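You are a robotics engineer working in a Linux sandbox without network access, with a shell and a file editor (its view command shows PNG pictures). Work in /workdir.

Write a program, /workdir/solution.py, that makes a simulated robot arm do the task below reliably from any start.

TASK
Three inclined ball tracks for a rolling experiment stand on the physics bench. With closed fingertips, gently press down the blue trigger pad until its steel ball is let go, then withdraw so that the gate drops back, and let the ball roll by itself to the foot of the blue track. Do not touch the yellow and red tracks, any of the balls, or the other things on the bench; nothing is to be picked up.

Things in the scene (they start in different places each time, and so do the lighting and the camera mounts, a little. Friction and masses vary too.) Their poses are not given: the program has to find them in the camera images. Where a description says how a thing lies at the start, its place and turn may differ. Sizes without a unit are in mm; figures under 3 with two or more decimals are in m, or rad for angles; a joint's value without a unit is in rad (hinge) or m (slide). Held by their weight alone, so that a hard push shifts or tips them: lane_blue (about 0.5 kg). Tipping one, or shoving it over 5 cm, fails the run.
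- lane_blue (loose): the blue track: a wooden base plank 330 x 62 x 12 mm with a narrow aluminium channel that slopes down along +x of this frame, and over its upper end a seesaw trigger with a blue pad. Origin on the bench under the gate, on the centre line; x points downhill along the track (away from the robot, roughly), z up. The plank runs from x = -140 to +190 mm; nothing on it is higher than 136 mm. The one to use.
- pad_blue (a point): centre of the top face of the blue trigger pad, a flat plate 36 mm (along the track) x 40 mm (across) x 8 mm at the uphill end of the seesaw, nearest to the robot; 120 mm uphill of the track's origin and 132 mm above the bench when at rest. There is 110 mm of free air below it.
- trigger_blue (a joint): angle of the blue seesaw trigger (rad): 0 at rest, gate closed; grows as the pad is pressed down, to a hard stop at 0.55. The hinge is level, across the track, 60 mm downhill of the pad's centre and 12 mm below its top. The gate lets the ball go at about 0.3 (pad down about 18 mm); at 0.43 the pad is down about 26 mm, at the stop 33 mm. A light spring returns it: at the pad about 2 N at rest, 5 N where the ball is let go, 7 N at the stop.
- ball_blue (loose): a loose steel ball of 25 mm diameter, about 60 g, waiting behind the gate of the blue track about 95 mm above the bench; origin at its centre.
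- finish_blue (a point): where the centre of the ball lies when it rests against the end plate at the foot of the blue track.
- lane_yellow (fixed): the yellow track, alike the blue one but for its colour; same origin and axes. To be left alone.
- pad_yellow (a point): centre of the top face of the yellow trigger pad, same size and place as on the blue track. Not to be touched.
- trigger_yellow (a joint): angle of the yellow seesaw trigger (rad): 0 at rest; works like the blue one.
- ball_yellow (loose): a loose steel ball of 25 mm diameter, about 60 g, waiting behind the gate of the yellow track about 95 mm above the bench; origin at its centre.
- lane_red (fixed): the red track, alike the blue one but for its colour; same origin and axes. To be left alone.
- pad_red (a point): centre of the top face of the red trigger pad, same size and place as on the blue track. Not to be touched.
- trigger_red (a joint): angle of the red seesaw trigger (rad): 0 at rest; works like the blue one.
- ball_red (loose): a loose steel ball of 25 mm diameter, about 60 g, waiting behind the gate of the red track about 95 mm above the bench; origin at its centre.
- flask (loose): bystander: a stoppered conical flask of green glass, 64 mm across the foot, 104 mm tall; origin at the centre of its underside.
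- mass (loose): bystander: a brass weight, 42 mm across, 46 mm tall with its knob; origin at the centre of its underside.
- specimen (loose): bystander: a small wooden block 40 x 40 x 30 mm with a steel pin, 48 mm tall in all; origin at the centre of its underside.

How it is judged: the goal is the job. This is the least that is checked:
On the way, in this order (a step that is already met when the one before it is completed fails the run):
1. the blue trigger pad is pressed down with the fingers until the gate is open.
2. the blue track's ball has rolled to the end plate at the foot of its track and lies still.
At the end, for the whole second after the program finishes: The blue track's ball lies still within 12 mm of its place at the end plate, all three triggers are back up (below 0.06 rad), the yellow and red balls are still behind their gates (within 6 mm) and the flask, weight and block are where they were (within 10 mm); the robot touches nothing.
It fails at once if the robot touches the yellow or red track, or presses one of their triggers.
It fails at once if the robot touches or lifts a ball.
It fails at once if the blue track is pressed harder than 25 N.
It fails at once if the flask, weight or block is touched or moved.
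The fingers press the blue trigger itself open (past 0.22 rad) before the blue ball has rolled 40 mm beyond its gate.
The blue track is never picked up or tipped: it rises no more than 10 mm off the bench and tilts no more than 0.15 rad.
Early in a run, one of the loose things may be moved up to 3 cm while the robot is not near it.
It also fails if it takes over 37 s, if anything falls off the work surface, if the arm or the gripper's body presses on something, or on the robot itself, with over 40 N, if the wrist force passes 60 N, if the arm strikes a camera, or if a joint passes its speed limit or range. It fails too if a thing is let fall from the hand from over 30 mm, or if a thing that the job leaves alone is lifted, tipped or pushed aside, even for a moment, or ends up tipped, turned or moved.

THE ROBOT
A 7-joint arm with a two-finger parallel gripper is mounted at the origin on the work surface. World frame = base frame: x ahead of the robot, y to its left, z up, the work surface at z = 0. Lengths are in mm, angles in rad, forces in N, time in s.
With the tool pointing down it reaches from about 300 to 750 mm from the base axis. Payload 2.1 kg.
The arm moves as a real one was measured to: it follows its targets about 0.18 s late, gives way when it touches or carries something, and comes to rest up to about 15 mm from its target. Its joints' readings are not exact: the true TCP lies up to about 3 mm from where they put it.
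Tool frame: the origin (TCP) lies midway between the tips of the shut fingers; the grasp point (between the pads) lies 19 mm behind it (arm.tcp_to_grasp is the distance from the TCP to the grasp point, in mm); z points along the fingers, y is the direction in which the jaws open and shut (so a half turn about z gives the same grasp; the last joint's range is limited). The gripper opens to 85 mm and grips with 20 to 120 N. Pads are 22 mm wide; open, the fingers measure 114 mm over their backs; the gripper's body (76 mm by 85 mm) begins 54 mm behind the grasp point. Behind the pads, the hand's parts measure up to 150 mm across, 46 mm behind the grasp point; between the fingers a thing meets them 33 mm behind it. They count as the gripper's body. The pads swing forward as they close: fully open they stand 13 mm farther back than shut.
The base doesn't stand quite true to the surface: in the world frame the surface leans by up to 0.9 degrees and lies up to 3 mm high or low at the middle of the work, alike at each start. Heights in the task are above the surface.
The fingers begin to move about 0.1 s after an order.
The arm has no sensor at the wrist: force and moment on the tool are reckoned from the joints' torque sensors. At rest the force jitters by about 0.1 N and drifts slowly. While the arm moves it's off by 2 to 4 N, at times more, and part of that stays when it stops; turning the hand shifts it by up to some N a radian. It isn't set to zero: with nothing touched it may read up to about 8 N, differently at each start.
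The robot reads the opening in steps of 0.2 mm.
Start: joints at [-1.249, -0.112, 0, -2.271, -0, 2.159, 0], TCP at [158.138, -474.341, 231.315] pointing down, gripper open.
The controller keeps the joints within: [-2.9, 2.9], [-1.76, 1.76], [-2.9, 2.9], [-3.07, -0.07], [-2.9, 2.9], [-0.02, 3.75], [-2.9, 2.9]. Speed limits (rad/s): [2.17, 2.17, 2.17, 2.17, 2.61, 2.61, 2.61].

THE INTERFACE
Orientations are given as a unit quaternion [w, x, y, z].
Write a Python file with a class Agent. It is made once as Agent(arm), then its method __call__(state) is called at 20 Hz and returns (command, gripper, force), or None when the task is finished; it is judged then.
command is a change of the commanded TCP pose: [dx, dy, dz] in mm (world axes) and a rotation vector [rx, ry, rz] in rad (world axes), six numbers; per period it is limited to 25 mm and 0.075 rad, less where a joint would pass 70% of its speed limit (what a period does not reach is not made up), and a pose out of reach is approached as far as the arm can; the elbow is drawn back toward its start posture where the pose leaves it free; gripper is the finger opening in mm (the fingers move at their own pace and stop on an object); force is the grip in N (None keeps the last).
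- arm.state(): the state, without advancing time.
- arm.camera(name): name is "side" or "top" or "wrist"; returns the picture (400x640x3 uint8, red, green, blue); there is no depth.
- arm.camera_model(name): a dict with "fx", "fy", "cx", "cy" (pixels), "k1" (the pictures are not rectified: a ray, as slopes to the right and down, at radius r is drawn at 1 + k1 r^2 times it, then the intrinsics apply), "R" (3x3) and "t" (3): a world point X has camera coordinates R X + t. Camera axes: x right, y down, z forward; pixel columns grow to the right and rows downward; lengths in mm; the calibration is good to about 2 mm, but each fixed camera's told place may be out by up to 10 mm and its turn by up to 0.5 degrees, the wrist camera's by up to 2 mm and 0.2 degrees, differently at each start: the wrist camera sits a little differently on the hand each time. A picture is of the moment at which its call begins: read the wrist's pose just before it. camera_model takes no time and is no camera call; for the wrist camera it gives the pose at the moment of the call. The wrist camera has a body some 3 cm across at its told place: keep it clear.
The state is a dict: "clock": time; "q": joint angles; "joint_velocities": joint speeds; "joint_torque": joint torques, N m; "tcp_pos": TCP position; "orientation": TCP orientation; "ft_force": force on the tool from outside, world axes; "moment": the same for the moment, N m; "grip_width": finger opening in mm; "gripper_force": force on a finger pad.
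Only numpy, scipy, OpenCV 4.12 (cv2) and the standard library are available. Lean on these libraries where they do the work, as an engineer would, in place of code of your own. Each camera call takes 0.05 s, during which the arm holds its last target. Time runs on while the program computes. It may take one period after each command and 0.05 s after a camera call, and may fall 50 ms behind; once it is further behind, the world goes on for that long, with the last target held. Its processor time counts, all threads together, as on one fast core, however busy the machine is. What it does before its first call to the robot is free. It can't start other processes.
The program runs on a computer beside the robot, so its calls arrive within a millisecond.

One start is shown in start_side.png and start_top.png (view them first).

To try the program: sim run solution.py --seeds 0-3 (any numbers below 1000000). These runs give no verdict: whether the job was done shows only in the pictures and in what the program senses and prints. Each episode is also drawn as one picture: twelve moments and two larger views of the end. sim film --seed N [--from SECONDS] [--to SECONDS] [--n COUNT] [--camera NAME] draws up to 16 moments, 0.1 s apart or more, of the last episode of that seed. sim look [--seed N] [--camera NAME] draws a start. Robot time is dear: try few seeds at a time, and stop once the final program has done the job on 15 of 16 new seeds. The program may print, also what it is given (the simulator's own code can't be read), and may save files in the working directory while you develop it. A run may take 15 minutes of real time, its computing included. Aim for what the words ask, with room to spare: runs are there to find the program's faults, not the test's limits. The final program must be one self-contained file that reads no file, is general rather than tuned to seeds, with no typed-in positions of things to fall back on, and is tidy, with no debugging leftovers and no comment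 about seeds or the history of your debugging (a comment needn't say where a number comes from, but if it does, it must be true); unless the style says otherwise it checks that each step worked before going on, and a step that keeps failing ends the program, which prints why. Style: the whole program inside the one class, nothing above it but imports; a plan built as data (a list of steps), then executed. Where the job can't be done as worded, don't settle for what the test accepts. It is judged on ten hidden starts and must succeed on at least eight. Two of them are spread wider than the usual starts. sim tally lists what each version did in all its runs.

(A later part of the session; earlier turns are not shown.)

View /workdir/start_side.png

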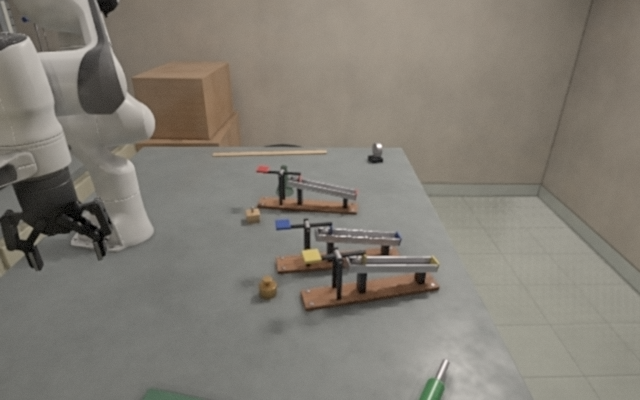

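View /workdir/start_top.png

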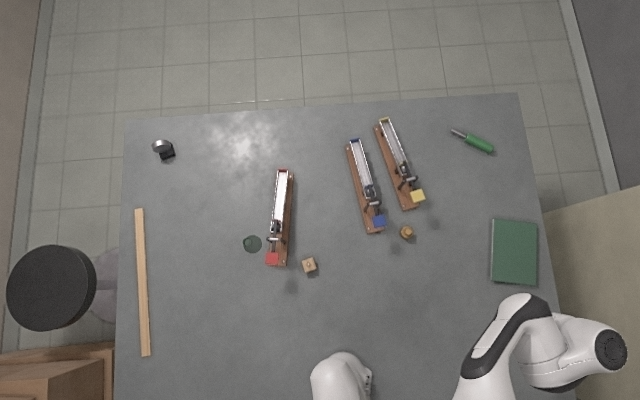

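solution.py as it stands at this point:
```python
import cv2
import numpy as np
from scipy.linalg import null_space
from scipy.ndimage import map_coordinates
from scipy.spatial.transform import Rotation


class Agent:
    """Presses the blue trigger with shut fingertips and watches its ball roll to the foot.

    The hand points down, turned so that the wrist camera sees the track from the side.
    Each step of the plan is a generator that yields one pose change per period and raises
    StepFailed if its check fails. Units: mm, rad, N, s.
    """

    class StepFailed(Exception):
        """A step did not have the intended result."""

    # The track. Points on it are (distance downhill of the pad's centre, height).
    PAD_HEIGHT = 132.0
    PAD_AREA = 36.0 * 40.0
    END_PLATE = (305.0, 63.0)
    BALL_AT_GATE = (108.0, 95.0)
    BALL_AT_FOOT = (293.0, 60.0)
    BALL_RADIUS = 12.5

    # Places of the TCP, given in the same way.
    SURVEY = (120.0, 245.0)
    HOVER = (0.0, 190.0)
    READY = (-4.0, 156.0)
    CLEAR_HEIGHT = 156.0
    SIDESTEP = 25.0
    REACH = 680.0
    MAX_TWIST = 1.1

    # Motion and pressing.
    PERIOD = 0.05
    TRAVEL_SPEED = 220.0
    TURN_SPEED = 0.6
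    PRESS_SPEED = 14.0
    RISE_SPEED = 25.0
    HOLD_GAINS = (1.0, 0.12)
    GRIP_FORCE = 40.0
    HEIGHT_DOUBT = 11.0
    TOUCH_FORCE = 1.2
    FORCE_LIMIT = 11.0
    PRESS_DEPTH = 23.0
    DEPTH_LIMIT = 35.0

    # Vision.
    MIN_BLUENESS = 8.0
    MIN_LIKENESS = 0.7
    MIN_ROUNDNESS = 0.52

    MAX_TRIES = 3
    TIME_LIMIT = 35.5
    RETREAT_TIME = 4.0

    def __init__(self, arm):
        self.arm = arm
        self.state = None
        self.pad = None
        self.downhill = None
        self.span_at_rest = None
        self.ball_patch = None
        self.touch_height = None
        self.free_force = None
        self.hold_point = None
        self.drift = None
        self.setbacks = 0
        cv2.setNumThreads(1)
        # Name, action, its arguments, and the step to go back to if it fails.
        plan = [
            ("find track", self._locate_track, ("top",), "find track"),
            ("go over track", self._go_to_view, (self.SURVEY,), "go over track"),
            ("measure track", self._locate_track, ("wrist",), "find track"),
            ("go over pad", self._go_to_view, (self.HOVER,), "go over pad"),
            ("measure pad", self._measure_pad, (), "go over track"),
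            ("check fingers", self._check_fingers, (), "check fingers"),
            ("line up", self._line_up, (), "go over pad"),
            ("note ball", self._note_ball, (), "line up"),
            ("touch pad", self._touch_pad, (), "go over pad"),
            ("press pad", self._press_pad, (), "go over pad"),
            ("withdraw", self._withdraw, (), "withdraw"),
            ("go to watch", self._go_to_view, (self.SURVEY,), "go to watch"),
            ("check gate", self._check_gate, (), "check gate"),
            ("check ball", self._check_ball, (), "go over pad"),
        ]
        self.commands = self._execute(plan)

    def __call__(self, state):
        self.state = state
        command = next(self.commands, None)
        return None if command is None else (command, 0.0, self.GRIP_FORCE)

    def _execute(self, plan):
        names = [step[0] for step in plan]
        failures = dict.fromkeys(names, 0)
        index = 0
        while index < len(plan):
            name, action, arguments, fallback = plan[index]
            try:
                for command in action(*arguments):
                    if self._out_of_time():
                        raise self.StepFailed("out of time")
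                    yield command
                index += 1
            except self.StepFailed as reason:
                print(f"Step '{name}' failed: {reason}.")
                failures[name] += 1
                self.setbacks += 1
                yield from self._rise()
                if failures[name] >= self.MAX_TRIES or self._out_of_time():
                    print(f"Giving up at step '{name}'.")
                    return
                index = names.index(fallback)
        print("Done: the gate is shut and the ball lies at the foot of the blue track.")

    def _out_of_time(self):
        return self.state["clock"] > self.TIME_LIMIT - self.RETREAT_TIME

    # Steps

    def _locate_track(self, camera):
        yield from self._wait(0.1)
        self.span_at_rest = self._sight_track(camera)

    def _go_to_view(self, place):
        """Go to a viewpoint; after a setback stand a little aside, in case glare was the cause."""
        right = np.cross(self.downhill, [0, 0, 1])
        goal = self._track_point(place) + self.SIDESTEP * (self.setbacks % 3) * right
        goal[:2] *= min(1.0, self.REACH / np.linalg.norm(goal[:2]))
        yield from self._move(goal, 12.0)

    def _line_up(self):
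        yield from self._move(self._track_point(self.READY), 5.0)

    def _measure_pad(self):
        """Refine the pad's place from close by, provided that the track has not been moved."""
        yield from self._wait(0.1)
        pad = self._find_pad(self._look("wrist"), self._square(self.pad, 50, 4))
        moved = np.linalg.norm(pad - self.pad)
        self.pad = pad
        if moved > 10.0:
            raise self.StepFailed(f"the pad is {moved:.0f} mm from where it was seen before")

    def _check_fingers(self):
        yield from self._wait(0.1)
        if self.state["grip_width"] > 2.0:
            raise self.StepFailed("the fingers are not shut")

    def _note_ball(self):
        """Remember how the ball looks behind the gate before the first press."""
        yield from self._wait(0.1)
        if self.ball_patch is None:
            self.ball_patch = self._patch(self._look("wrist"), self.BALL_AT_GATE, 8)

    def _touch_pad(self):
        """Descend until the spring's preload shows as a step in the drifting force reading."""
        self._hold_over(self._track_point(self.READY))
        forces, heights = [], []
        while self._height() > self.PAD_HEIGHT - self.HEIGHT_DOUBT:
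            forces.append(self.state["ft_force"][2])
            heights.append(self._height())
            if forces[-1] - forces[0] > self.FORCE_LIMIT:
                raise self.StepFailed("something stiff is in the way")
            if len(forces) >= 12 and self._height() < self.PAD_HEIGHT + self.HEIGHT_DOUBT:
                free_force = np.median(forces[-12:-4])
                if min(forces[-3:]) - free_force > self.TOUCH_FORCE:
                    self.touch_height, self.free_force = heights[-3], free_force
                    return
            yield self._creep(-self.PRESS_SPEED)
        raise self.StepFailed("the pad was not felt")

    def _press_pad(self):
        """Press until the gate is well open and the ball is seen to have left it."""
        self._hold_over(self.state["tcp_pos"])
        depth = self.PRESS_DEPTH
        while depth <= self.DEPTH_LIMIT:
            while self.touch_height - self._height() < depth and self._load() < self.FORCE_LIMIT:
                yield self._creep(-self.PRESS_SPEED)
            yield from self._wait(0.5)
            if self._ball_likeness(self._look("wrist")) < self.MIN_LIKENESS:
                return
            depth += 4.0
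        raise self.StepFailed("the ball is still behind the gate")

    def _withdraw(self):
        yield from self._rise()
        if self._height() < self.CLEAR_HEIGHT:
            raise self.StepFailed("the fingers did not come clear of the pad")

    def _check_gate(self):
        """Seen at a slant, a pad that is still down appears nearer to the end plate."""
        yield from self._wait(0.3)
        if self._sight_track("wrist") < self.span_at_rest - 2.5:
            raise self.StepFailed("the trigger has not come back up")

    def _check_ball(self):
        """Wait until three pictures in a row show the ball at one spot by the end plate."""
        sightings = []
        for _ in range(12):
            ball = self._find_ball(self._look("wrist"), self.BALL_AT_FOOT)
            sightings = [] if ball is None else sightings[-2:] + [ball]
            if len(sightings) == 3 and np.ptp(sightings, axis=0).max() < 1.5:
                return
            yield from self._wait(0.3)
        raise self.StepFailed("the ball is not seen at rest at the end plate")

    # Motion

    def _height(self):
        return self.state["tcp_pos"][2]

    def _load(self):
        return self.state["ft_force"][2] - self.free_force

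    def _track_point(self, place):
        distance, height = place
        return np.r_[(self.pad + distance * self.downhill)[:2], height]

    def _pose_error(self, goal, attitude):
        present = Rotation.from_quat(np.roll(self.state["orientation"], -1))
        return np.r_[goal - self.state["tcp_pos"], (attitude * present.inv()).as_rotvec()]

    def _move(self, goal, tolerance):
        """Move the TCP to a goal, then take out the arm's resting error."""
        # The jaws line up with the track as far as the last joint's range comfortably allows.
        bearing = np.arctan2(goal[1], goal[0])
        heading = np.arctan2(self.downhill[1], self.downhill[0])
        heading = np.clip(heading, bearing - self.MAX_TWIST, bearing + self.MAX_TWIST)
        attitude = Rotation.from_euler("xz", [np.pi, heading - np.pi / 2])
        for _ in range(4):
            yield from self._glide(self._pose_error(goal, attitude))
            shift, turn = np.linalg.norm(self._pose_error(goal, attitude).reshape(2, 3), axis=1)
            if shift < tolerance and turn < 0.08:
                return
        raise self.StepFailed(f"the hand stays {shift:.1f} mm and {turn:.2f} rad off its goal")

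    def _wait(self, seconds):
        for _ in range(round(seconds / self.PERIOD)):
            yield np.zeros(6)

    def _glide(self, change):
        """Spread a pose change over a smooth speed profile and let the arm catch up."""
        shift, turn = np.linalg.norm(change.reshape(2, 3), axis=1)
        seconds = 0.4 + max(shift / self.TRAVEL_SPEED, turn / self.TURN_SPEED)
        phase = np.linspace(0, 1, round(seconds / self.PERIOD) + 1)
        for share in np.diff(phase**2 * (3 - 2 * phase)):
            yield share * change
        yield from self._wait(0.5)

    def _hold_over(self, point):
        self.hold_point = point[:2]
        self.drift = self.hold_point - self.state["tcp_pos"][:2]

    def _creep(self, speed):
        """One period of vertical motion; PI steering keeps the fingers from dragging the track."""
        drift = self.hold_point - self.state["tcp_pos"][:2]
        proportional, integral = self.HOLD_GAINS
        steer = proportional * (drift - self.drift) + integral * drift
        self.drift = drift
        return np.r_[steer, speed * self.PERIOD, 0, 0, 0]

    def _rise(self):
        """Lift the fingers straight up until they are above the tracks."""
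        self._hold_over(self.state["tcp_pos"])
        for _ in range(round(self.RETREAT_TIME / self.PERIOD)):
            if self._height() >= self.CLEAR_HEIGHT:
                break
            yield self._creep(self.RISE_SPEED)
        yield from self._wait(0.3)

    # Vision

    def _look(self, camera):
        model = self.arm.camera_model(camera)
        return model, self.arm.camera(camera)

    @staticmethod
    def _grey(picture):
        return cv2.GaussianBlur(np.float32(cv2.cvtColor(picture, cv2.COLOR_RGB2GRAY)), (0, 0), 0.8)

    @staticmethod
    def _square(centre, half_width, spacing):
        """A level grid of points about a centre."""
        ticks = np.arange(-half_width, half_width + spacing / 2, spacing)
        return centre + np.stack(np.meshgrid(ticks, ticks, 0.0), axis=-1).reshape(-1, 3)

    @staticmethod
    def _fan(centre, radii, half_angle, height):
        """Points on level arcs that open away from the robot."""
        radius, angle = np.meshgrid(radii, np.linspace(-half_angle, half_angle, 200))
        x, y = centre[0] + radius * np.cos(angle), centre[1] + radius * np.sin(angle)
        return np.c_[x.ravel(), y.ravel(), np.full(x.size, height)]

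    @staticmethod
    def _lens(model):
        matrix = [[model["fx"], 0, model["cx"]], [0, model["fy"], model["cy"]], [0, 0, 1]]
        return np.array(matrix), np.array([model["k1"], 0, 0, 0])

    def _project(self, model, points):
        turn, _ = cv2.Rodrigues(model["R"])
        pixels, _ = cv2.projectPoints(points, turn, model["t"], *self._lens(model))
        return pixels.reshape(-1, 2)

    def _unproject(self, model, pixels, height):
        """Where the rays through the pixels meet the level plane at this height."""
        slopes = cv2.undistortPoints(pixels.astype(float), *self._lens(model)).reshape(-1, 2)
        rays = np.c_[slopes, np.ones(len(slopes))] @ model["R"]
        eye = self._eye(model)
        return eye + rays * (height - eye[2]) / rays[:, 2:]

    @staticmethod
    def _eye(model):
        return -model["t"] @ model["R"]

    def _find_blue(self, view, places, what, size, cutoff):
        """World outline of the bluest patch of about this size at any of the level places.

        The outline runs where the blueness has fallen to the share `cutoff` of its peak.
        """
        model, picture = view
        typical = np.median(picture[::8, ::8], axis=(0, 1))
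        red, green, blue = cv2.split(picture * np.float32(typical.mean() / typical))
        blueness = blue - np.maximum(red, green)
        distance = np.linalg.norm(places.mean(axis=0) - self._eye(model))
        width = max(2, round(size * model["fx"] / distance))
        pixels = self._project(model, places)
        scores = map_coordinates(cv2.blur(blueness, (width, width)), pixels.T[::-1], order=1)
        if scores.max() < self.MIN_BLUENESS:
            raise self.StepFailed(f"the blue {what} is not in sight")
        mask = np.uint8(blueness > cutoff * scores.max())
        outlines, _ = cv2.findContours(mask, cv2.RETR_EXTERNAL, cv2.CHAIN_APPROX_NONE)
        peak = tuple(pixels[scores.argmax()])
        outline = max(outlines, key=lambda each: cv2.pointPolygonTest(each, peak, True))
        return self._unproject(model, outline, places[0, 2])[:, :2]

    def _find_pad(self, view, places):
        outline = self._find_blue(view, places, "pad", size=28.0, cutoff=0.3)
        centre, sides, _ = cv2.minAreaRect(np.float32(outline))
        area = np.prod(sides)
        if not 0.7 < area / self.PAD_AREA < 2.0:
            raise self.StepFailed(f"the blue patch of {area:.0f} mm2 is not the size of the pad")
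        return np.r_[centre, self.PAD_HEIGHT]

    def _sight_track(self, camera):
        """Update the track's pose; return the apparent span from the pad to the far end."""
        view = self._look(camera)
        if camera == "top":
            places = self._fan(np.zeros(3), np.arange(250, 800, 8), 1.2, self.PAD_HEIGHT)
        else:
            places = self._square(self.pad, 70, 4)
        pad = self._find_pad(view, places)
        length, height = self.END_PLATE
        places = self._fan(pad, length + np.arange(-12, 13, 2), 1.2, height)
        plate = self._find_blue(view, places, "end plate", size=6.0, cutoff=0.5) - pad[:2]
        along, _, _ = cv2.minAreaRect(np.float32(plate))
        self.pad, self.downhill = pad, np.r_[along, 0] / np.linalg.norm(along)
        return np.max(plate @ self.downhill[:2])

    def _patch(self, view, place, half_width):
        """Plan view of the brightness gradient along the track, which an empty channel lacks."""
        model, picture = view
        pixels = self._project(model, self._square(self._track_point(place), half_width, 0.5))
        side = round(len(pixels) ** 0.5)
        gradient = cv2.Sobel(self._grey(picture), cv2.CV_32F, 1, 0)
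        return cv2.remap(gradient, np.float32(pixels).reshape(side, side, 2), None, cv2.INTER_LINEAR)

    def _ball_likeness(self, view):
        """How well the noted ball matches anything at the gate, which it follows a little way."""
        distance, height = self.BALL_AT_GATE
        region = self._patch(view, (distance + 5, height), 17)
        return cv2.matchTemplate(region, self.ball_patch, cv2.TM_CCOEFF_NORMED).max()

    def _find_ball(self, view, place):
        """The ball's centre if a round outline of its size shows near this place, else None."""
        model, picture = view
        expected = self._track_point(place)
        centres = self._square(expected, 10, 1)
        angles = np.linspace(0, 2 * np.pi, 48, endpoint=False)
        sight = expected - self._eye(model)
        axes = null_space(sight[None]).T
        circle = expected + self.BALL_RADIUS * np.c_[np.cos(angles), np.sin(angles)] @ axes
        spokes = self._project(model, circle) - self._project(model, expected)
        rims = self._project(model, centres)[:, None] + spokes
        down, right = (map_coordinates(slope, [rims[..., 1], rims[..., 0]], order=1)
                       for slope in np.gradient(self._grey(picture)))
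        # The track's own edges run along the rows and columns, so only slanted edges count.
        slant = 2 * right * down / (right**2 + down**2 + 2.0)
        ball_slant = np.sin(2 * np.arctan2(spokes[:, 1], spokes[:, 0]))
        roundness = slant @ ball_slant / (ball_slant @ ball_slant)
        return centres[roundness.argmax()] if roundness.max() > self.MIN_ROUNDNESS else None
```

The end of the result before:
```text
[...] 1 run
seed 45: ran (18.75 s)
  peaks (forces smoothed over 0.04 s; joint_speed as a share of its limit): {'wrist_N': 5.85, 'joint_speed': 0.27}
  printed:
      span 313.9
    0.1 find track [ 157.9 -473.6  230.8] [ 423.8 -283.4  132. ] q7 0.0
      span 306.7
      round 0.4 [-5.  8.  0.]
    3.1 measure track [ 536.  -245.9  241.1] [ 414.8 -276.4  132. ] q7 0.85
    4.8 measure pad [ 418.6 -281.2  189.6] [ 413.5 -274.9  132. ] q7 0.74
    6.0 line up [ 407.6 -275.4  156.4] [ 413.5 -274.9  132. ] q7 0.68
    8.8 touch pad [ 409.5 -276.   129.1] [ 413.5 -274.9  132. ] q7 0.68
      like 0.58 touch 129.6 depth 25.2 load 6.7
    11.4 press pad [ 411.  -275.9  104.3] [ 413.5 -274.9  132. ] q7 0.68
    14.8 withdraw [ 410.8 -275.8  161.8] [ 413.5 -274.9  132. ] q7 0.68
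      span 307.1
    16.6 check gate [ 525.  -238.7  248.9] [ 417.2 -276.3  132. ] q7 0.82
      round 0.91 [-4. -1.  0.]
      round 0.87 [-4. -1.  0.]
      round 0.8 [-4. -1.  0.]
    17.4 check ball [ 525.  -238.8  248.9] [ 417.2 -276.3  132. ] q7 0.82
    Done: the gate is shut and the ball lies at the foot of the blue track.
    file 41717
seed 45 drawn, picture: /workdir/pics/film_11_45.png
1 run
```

```bash
cd /workdir; sed -i 's/MIN_LIKENESS = 0.7$/MIN_LIKENESS = 0.75/' solution.py; cat solution.py; sim run solution.py --seeds 1000-1007
```

```text
import cv2
import numpy as np
from scipy.linalg import null_space
from scipy.ndimage import map_coordinates
from scipy.spatial.transform import Rotation


class Agent:
    """Presses the blue trigger with shut fingertips and watches its ball roll to the foot.

    The hand points down, turned so that the wrist camera sees the track from the side.
    Each step of the plan is a generator that yields one pose change per period and raises
    StepFailed if its check fails. Units: mm, rad, N, s.
    """

    class StepFailed(Exception):
        """A step did not have the intended result."""

    # The track. Points on it are (distance downhill of the pad's centre, height).
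    PAD_HEIGHT = 132.0
    PAD_AREA = 36.0 * 40.0
    END_PLATE = (305.0, 63.0)
    BALL_AT_GATE = (108.0, 95.0)
    BALL_AT_FOOT = (293.0, 60.0)
    BALL_RADIUS = 12.5

    # Places of the TCP, given in the same way.
    SURVEY = (120.0, 245.0)
    HOVER = (0.0, 190.0)
    READY = (-4.0, 156.0)
    CLEAR_HEIGHT = 156.0
    SIDESTEP = 25.0
    REACH = 680.0
    MAX_TWIST = 1.1

    # Motion and pressing.
    PERIOD = 0.05
    TRAVEL_SPEED = 220.0
    TURN_SPEED = 0.6
    PRESS_SPEED = 14.0
    RISE_SPEED = 25.0
    HOLD_GAINS = (1.0, 0.12)
    GRIP_FORCE = 40.0
    HEIGHT_DOUBT = 11.0
    TOUCH_FORCE = 1.2
    FORCE_LIMIT = 11.0
    PRESS_DEPTH = 23.0
    DEPTH_LIMIT = 35.0

    # Vision.
    MIN_BLUENESS = 8.0
    MIN_LIKENESS = 0.75
    MIN_ROUNDNESS = 0.52

    MAX_TRIES = 3
    TIME_LIMIT = 35.5
    RETREAT_TIME = 4.0

    def __init__(self, arm):
        self.arm = arm
        self.state = None
        self.pad = None
        self.downhill = None
        self.span_at_rest = None
        self.ball_patch = None
        self.touch_height = None
        self.free_force = None
        self.hold_point = None
        self.drift = None
        self.setbacks = 0
        cv2.setNumThreads(1)
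        # Name, action, its arguments, and the step to go back to if it fails.
        plan = [
            ("find track", self._locate_track, ("top",), "find track"),
            ("go over track", self._go_to_view, (self.SURVEY,), "go over track"),
            ("measure track", self._locate_track, ("wrist",), "find track"),
            ("go over pad", self._go_to_view, (self.HOVER,), "go over pad"),
            ("measure pad", self._measure_pad, (), "go over track"),
            ("check fingers", self._check_fingers, (), "check fingers"),
            ("line up", self._line_up, (), "go over pad"),
            ("note ball", self._note_ball, (), "line up"),
            ("touch pad", self._touch_pad, (), "go over pad"),
            ("press pad", self._press_pad, (), "go over pad"),
            ("withdraw", self._withdraw, (), "withdraw"),
            ("go to watch", self._go_to_view, (self.SURVEY,), "go to watch"),
            ("check gate", self._check_gate, (), "check gate"),
            ("check ball", self._check_ball, (), "go over pad"),
        ]
        self.commands = self._execute(plan)

    def __call__(self, state):
        self.state = state
        command = next(self.commands, None)
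        return None if command is None else (command, 0.0, self.GRIP_FORCE)

    def _execute(self, plan):
        names = [step[0] for step in plan]
        failures = dict.fromkeys(names, 0)
        index = 0
        while index < len(plan):
            name, action, arguments, fallback = plan[index]
            try:
                for command in action(*arguments):
                    if self._out_of_time():
                        raise self.StepFailed("out of time")
                    yield command
                index += 1
            except self.StepFailed as reason:
                print(f"Step '{name}' failed: {reason}.")
                failures[name] += 1
                self.setbacks += 1
                yield from self._rise()
                if failures[name] >= self.MAX_TRIES or self._out_of_time():
                    print(f"Giving up at step '{name}'.")
                    return
                index = names.index(fallback)
        print("Done: the gate is shut and the ball lies at the foot of the blue track.")

    def _out_of_time(self):
        return self.state["clock"] > self.TIME_LIMIT - self.RETREAT_TIME

    # Steps

    def _locate_track(self, camera):
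        yield from self._wait(0.1)
        self.span_at_rest = self._sight_track(camera)

    def _go_to_view(self, place):
        """Go to a viewpoint; after a setback stand a little aside, in case glare was the cause."""
        right = np.cross(self.downhill, [0, 0, 1])
        goal = self._track_point(place) + self.SIDESTEP * (self.setbacks % 3) * right
        goal[:2] *= min(1.0, self.REACH / np.linalg.norm(goal[:2]))
        yield from self._move(goal, 12.0)

    def _line_up(self):
        yield from self._move(self._track_point(self.READY), 5.0)

    def _measure_pad(self):
        """Refine the pad's place from close by, provided that the track has not been moved."""
        yield from self._wait(0.1)
        pad = self._find_pad(self._look("wrist"), self._square(self.pad, 50, 4))
        moved = np.linalg.norm(pad - self.pad)
        self.pad = pad
        if moved > 10.0:
            raise self.StepFailed(f"the pad is {moved:.0f} mm from where it was seen before")

    def _check_fingers(self):
        yield from self._wait(0.1)
        if self.state["grip_width"] > 2.0:
            raise self.StepFailed("the fingers are not shut")

    def _note_ball(self):
        """Remember how the ball looks behind the gate before the first press."""
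        yield from self._wait(0.1)
        if self.ball_patch is None:
            self.ball_patch = self._patch(self._look("wrist"), self.BALL_AT_GATE, 8)

    def _touch_pad(self):
        """Descend until the spring's preload shows as a step in the drifting force reading."""
        self._hold_over(self._track_point(self.READY))
        forces, heights = [], []
        while self._height() > self.PAD_HEIGHT - self.HEIGHT_DOUBT:
            forces.append(self.state["ft_force"][2])
            heights.append(self._height())
            if forces[-1] - forces[0] > self.FORCE_LIMIT:
                raise self.StepFailed("something stiff is in the way")
            if len(forces) >= 12 and self._height() < self.PAD_HEIGHT + self.HEIGHT_DOUBT:
                free_force = np.median(forces[-12:-4])
                if min(forces[-3:]) - free_force > self.TOUCH_FORCE:
                    self.touch_height, self.free_force = heights[-3], free_force
                    return
            yield self._creep(-self.PRESS_SPEED)
        raise self.StepFailed("the pad was not felt")

    def _press_pad(self):
        """Press until the gate is well open and the ball is seen to have left it."""
        self._hold_over(self.state["tcp_pos"])
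        depth = self.PRESS_DEPTH
        while depth <= self.DEPTH_LIMIT:
            while self.touch_height - self._height() < depth and self._load() < self.FORCE_LIMIT:
                yield self._creep(-self.PRESS_SPEED)
            yield from self._wait(0.5)
            if self._ball_likeness(self._look("wrist")) < self.MIN_LIKENESS:
                return
            depth += 4.0
        raise self.StepFailed("the ball is still behind the gate")

    def _withdraw(self):
        yield from self._rise()
        if self._height() < self.CLEAR_HEIGHT:
            raise self.StepFailed("the fingers did not come clear of the pad")

    def _check_gate(self):
        """Seen at a slant, a pad that is still down appears nearer to the end plate."""
        yield from self._wait(0.3)
        if self._sight_track("wrist") < self.span_at_rest - 2.5:
            raise self.StepFailed("the trigger has not come back up")

    def _check_ball(self):
        """Wait until three pictures in a row show the ball at one spot by the end plate."""
        sightings = []
        for _ in range(12):
            ball = self._find_ball(self._look("wrist"), self.BALL_AT_FOOT)
            sightings = [] if ball is None else sightings[-2:] + [ball]
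            if len(sightings) == 3 and np.ptp(sightings, axis=0).max() < 1.5:
                return
            yield from self._wait(0.3)
        raise self.StepFailed("the ball is not seen at rest at the end plate")

    # Motion

    def _height(self):
        return self.state["tcp_pos"][2]

    def _load(self):
        return self.state["ft_force"][2] - self.free_force

    def _track_point(self, place):
        distance, height = place
        return np.r_[(self.pad + distance * self.downhill)[:2], height]

    def _pose_error(self, goal, attitude):
        present = Rotation.from_quat(np.roll(self.state["orientation"], -1))
        return np.r_[goal - self.state["tcp_pos"], (attitude * present.inv()).as_rotvec()]

    def _move(self, goal, tolerance):
        """Move the TCP to a goal, then take out the arm's resting error."""
        # The jaws line up with the track as far as the last joint's range comfortably allows.
        bearing = np.arctan2(goal[1], goal[0])
        heading = np.arctan2(self.downhill[1], self.downhill[0])
        heading = np.clip(heading, bearing - self.MAX_TWIST, bearing + self.MAX_TWIST)
        attitude = Rotation.from_euler("xz", [np.pi, heading - np.pi / 2])
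        for _ in range(4):
            yield from self._glide(self._pose_error(goal, attitude))
            shift, turn = np.linalg.norm(self._pose_error(goal, attitude).reshape(2, 3), axis=1)
            if shift < tolerance and turn < 0.08:
                return
        raise self.StepFailed(f"the hand stays {shift:.1f} mm and {turn:.2f} rad off its goal")

    def _wait(self, seconds):
        for _ in range(round(seconds / self.PERIOD)):
            yield np.zeros(6)

    def _glide(self, change):
        """Spread a pose change over a smooth speed profile and let the arm catch up."""
        shift, turn = np.linalg.norm(change.reshape(2, 3), axis=1)
        seconds = 0.4 + max(shift / self.TRAVEL_SPEED, turn / self.TURN_SPEED)
        phase = np.linspace(0, 1, round(seconds / self.PERIOD) + 1)
        for share in np.diff(phase**2 * (3 - 2 * phase)):
            yield share * change
        yield from self._wait(0.5)

    def _hold_over(self, point):
        self.hold_point = point[:2]
        self.drift = self.hold_point - self.state["tcp_pos"][:2]

    def _creep(self, speed):
        """One period of vertical motion; PI steering keeps the fingers from dragging the track."""
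        drift = self.hold_point - self.state["tcp_pos"][:2]
        proportional, integral = self.HOLD_GAINS
        steer = proportional * (drift - self.drift) + integral * drift
        self.drift = drift
        return np.r_[steer, speed * self.PERIOD, 0, 0, 0]

    def _rise(self):
        """Lift the fingers straight up until they are above the tracks."""
        self._hold_over(self.state["tcp_pos"])
        for _ in range(round(self.RETREAT_TIME / self.PERIOD)):
            if self._height() >= self.CLEAR_HEIGHT:
                break
            yield self._creep(self.RISE_SPEED)
        yield from self._wait(0.3)

    # Vision

    def _look(self, camera):
        model = self.arm.camera_model(camera)
        return model, self.arm.camera(camera)

    @staticmethod
    def _grey(picture):
        return cv2.GaussianBlur(np.float32(cv2.cvtColor(picture, cv2.COLOR_RGB2GRAY)), (0, 0), 0.8)

    @staticmethod
    def _square(centre, half_width, spacing):
        """A level grid of points about a centre."""
        ticks = np.arange(-half_width, half_width + spacing / 2, spacing)
        return centre + np.stack(np.meshgrid(ticks, ticks, 0.0), axis=-1).reshape(-1, 3)

    @staticmethod
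    def _fan(centre, radii, half_angle, height):
        """Points on level arcs that open away from the robot."""
        radius, angle = np.meshgrid(radii, np.linspace(-half_angle, half_angle, 200))
        x, y = centre[0] + radius * np.cos(angle), centre[1] + radius * np.sin(angle)
        return np.c_[x.ravel(), y.ravel(), np.full(x.size, height)]

    @staticmethod
    def _lens(model):
        matrix = [[model["fx"], 0, model["cx"]], [0, model["fy"], model["cy"]], [0, 0, 1]]
        return np.array(matrix), np.array([model["k1"], 0, 0, 0])

    def _project(self, model, points):
        turn, _ = cv2.Rodrigues(model["R"])
        pixels, _ = cv2.projectPoints(points, turn, model["t"], *self._lens(model))
        return pixels.reshape(-1, 2)

    def _unproject(self, model, pixels, height):
        """Where the rays through the pixels meet the level plane at this height."""
        slopes = cv2.undistortPoints(pixels.astype(float), *self._lens(model)).reshape(-1, 2)
        rays = np.c_[slopes, np.ones(len(slopes))] @ model["R"]
        eye = self._eye(model)
        return eye + rays * (height - eye[2]) / rays[:, 2:]

    @staticmethod
    def _eye(model):
        return -model["t"] @ model["R"]

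    def _find_blue(self, view, places, what, size, cutoff):
        """World outline of the bluest patch of about this size at any of the level places.

        The outline runs where the blueness has fallen to the share `cutoff` of its peak.
        """
        model, picture = view
        typical = np.median(picture[::8, ::8], axis=(0, 1))
        red, green, blue = cv2.split(picture * np.float32(typical.mean() / typical))
        blueness = blue - np.maximum(red, green)
        distance = np.linalg.norm(places.mean(axis=0) - self._eye(model))
        width = max(2, round(size * model["fx"] / distance))
        pixels = self._project(model, places)
        scores = map_coordinates(cv2.blur(blueness, (width, width)), pixels.T[::-1], order=1)
        if scores.max() < self.MIN_BLUENESS:
            raise self.StepFailed(f"the blue {what} is not in sight")
        mask = np.uint8(blueness > cutoff * scores.max())
        outlines, _ = cv2.findContours(mask, cv2.RETR_EXTERNAL, cv2.CHAIN_APPROX_NONE)
        peak = tuple(pixels[scores.argmax()])
        outline = max(outlines, key=lambda each: cv2.pointPolygonTest(each, peak, True))
        return self._unproject(model, outline, places[0, 2])[:, :2]

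    def _find_pad(self, view, places):
        outline = self._find_blue(view, places, "pad", size=28.0, cutoff=0.3)
        centre, sides, _ = cv2.minAreaRect(np.float32(outline))
        area = np.prod(sides)
        if not 0.7 < area / self.PAD_AREA < 2.0:
            raise self.StepFailed(f"the blue patch of {area:.0f} mm2 is not the size of the pad")
        return np.r_[centre, self.PAD_HEIGHT]

    def _sight_track(self, camera):
        """Update the track's pose; return the apparent span from the pad to the far end."""
        view = self._look(camera)
        if camera == "top":
            places = self._fan(np.zeros(3), np.arange(250, 800, 8), 1.2, self.PAD_HEIGHT)
        else:
            places = self._square(self.pad, 70, 4)
        pad = self._find_pad(view, places)
        length, height = self.END_PLATE
        places = self._fan(pad, length + np.arange(-12, 13, 2), 1.2, height)
        plate = self._find_blue(view, places, "end plate", size=6.0, cutoff=0.5) - pad[:2]
        along, _, _ = cv2.minAreaRect(np.float32(plate))
        self.pad, self.downhill = pad, np.r_[along, 0] / np.linalg.norm(along)
        return np.max(plate @ self.downhill[:2])

    def _patch(self, view, place, half_width):
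        """Plan view of the brightness gradient along the track, which an empty channel lacks."""
        model, picture = view
        pixels = self._project(model, self._square(self._track_point(place), half_width, 0.5))
        side = round(len(pixels) ** 0.5)
        gradient = cv2.Sobel(self._grey(picture), cv2.CV_32F, 1, 0)
        return cv2.remap(gradient, np.float32(pixels).reshape(side, side, 2), None, cv2.INTER_LINEAR)

    def _ball_likeness(self, view):
        """How well the noted ball matches anything at the gate, which it follows a little way."""
        distance, height = self.BALL_AT_GATE
        region = self._patch(view, (distance + 5, height), 17)
        return cv2.matchTemplate(region, self.ball_patch, cv2.TM_CCOEFF_NORMED).max()

    def _find_ball(self, view, place):
        """The ball's centre if a round outline of its size shows near this place, else None."""
        model, picture = view
        expected = self._track_point(place)
        centres = self._square(expected, 10, 1)
        angles = np.linspace(0, 2 * np.pi, 48, endpoint=False)
        sight = expected - self._eye(model)
        axes = null_space(sight[None]).T
        circle = expected + self.BALL_RADIUS * np.c_[np.cos(angles), np.sin(angles)] @ axes
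        spokes = self._project(model, circle) - self._project(model, expected)
        rims = self._project(model, centres)[:, None] + spokes
        down, right = (map_coordinates(slope, [rims[..., 1], rims[..., 0]], order=1)
                       for slope in np.gradient(self._grey(picture)))
        # The track's own edges run along the rows and columns, so only slanted edges count.
        slant = 2 * right * down / (right**2 + down**2 + 2.0)
        ball_slant = np.sin(2 * np.arctan2(spokes[:, 1], spokes[:, 0]))
        roundness = slant @ ball_slant / (ball_slant @ ball_slant)
        return centres[roundness.argmax()] if roundness.max() > self.MIN_ROUNDNESS else None
seed 1000: ran (19.2 s)
  peaks (forces smoothed over 0.04 s; joint_speed as a share of its limit): {'wrist_N': 5.96, 'joint_speed': 0.31}
  printed:
    Done: the gate is shut and the ball lies at the foot of the blue track.
seed 1001: ran (19.1 s)
  peaks (forces smoothed over 0.04 s; joint_speed as a share of its limit): {'wrist_N': 5.95, 'joint_speed': 0.34}
  printed:
    Done: the gate is shut and the ball lies at the foot of the blue track.
seed 1002: ran (19.4 s)
  peaks (forces smoothed over 0.04 s; joint_speed as a share of its limit): {'wrist_N': 5.92, 'joint_speed': 0.37}
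  printed:
    Done: the gate is shut and the ball lies at the foot of the blue track.
seed 1003: ran (20.15 s)
  peaks (forces smoothed over 0.04 s; joint_speed as a share of its limit): {'wrist_N': 6.17, 'joint_speed': 0.33}
  printed:
    Done: the gate is shut and the ball lies at the foot of the blue track.
seed 1004: ran (19.2 s)
  peaks (forces smoothed over 0.04 s; joint_speed as a share of its limit): {'wrist_N': 5.76, 'joint_speed': 0.31}
  printed:
    Done: the gate is shut and the ball lies at the foot of the blue track.
seed 1005: ran (18.95 s)
  peaks (forces smoothed over 0.04 s; joint_speed as a share of its limit): {'wrist_N': 5.99, 'joint_speed': 0.31}
  printed:
    Done: the gate is shut and the ball lies at the foot of the blue track.
seed 1006: ran (19.75 s)
  peaks (forces smoothed over 0.04 s; joint_speed as a share of its limit): {'wrist_N': 5.99, 'joint_speed': 0.36}
  printed:
    Done: the gate is shut and the ball lies at the foot of the blue track.
seed 1007: ran (19.0 s)
  peaks (forces smoothed over 0.04 s; joint_speed as a share of its limit): {'wrist_N': 5.83, 'joint_speed': 0.33}
  printed:
    Done: the gate is shut and the ball lies at the foot of the blue track.
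seed 1000 drawn, picture: /workdir/pics/film_19_1000.png
seed 1001 drawn, picture: /workdir/pics/film_19_1001.png
seed 1002 drawn, picture: /workdir/pics/film_19_1002.png
seed 1003 drawn, picture: /workdir/pics/film_19_1003.png
seed 1004 drawn, picture: /workdir/pics/film_19_1004.png
seed 1005 drawn, picture: /workdir/pics/film_19_1005.png
seed 1006 drawn, picture: /workdir/pics/film_19_1006.png
seed 1007 drawn, picture: /workdir/pics/film_19_1007.png
8 run
```

```bash
cd /workdir; sim run solution.py --seeds 1008-1015 | grep -v drawn; python3 - <<'E'
import cv2,glob,numpy as np,subprocess
for k in (0,1):
    T=[]
    for s in range(1000+8*k,1008+8*k):
        f=cv2.imread(glob.glob(f'pics/film_*_{s}.png')[0])[-456:]
        p=subprocess.run(f'sim look --seed {s} --camera top',shell=True,capture_output=True,text=True).stdout.split()[-1]
        st=cv2.resize(cv2.imread(p),None,fx=1.14,fy=1.14)[60:360,215:515]
        t=np.hstack([f[60:360,60:570],st,f[60:360,750:1050]]);cv2.putText(t,str(s),(5,20),0,.7,(0,255,255),2);T.append(t)
    cv2.imwrite(f'm{k+1}.png',np.vstack([np.hstack(T[i:i+2]) for i in range(0,8,2)]))
E
sim tally
```

View /workdir/m1.png

View /workdir/m2.png

```text
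seed 1008: ran (20.1 s)
  peaks (forces smoothed over 0.04 s; joint_speed as a share of its limit): {'wrist_N': 6.03, 'joint_speed': 0.34}
  printed:
    Done: the gate is shut and the ball lies at the foot of the blue track.
seed 1009: ran (18.8 s)
  peaks (forces smoothed over 0.04 s; joint_speed as a share of its limit): {'wrist_N': 5.78, 'joint_speed': 0.34}
  printed:
    Done: the gate is shut and the ball lies at the foot of the blue track.
seed 1010: ran (18.95 s)
  peaks (forces smoothed over 0.04 s; joint_speed as a share of its limit): {'wrist_N': 5.96, 'joint_speed': 0.31}
  printed:
    Done: the gate is shut and the ball lies at the foot of the blue track.
seed 1011: ran (19.55 s)
  peaks (forces smoothed over 0.04 s; joint_speed as a share of its limit): {'wrist_N': 5.92, 'joint_speed': 0.34}
  printed:
    Done: the gate is shut and the ball lies at the foot of the blue track.
seed 1012: ran (19.55 s)
  peaks (forces smoothed over 0.04 s; joint_speed as a share of its limit): {'wrist_N': 5.66, 'joint_speed': 0.35}
  printed:
    Done: the gate is shut and the ball lies at the foot of the blue track.
seed 1013: ran (19.5 s)
  peaks (forces smoothed over 0.04 s; joint_speed as a share of its limit): {'wrist_N': 5.75, 'joint_speed': 0.36}
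  printed:
    Done: the gate is shut and the ball lies at the foot of the blue track.
seed 1014: ran (19.5 s)
  peaks (forces smoothed over 0.04 s; joint_speed as a share of its limit): {'wrist_N': 5.94, 'joint_speed': 0.34}
  printed:
    Done: the gate is shut and the ball lies at the foot of the blue track.
seed 1015: ran (19.1 s)
  peaks (forces smoothed over 0.04 s; joint_speed as a share of its limit): {'wrist_N': 6.16, 'joint_speed': 0.33}
  printed:
    Done: the gate is shut and the ball lies at the foot of the blue track.
8 run
version 1, probe.py: 1 runs, on seeds 0; peak wrist force 0 N, highest fall 0 mm, largest shift of a thing to be left alone 0 mm
version 2, probe.py: 2 runs, on seeds 0-1; peak wrist force 6 N, highest fall 0 mm, largest shift of a thing to be left alone 0 mm
version 3, dev.py: 4 runs, on seeds 29-32; peak wrist force 6 N, highest fall 0 mm, largest shift of a thing to be left alone 0 mm
version 4, dev.py: 4 runs, on seeds 23,30-31,45; peak wrist force 6 N, highest fall 0 mm, largest shift of a thing to be left alone 0 mm
version 5, solution.py as it stands: 16 runs, on seeds 1000-1015; peak wrist force 6 N, highest fall 0 mm, largest shift of a thing to be left alone 0 mm
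```

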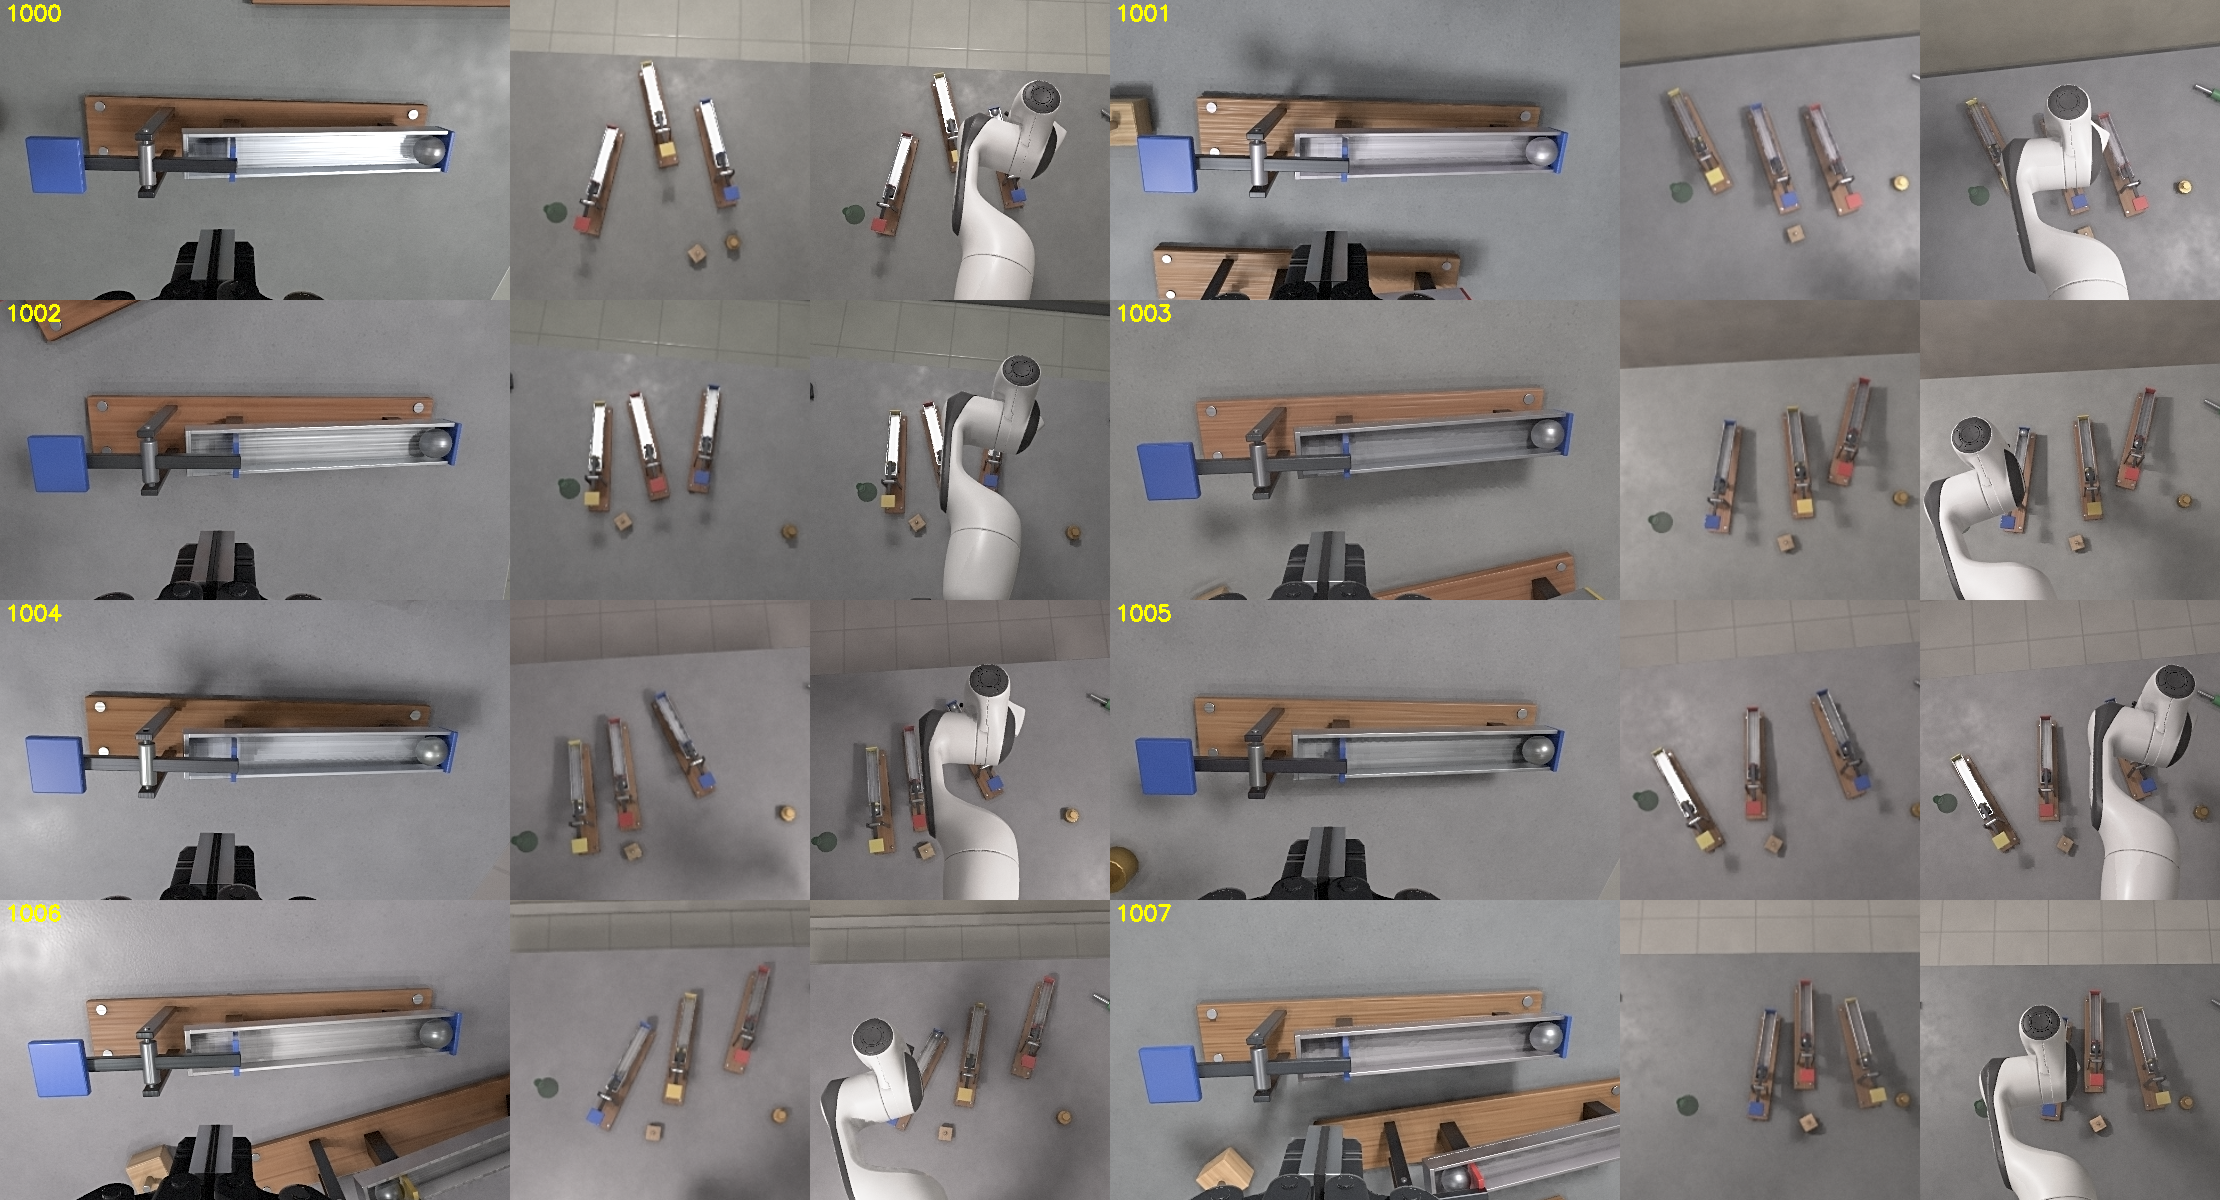

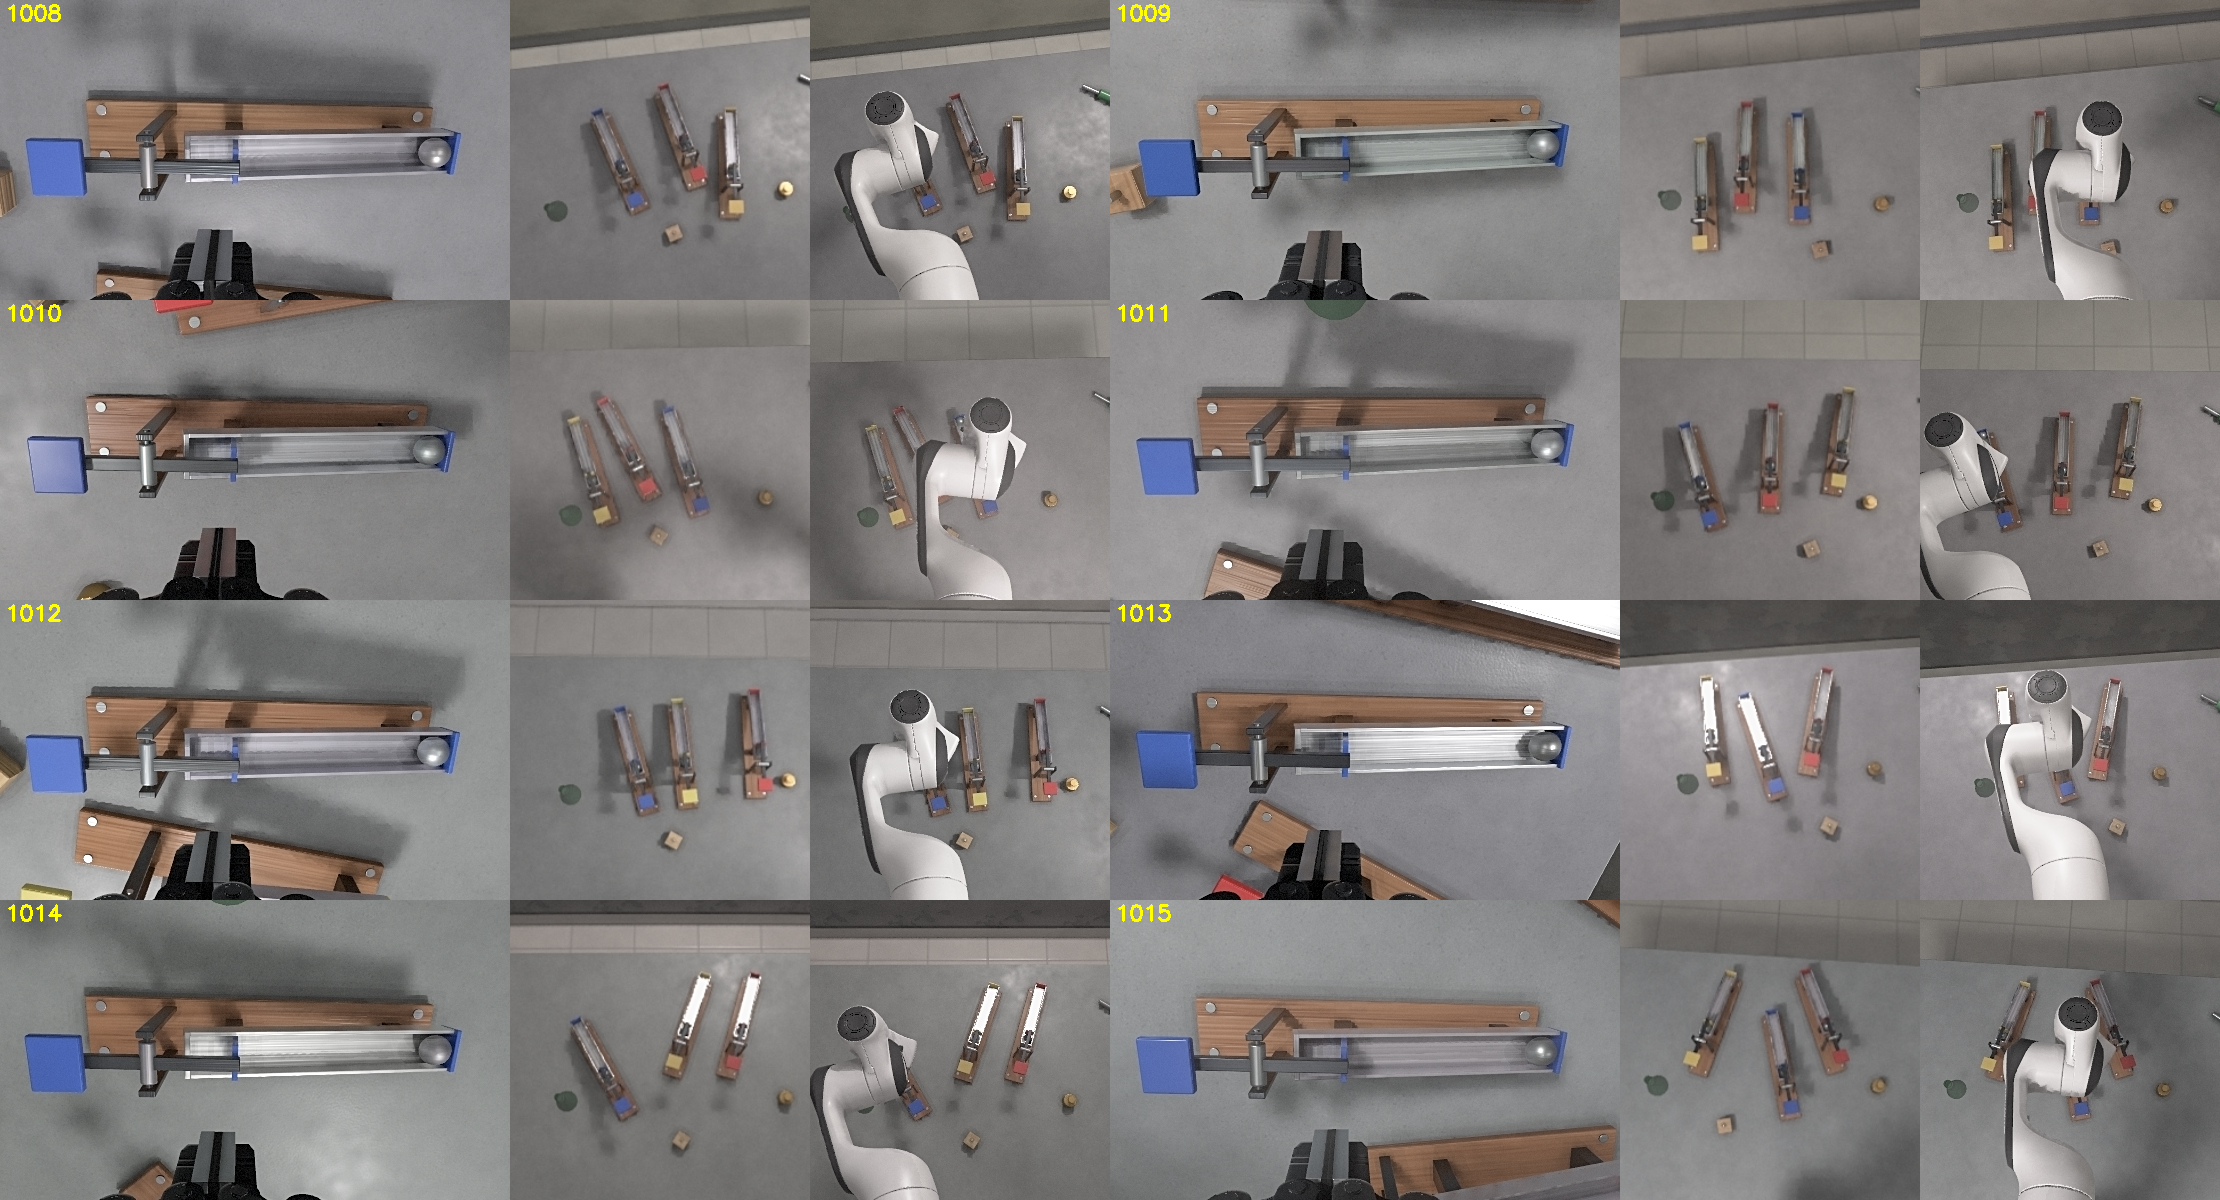

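```bash
cd /workdir; python3 -c "import solution; solution.Agent(None); print('loads')"; sim tally
```

```text
loads
version 1, probe.py: 1 runs, on seeds 0; peak wrist force 0 N, highest fall 0 mm, largest shift of a thing to be left alone 0 mm
version 2, probe.py: 2 runs, on seeds 0-1; peak wrist force 6 N, highest fall 0 mm, largest shift of a thing to be left alone 0 mm
version 3, dev.py: 4 runs, on seeds 29-32; peak wrist force 6 N, highest fall 0 mm, largest shift of a thing to be left alone 0 mm
version 4, dev.py: 4 runs, on seeds 23,30-31,45; peak wrist force 6 N, highest fall 0 mm, largest shift of a thing to be left alone 0 mm
version 5, solution.py as it stands: 16 runs, on seeds 1000-1015; peak wrist force 6 N, highest fall 0 mm, largest shift of a thing to be left alone 0 mm
```

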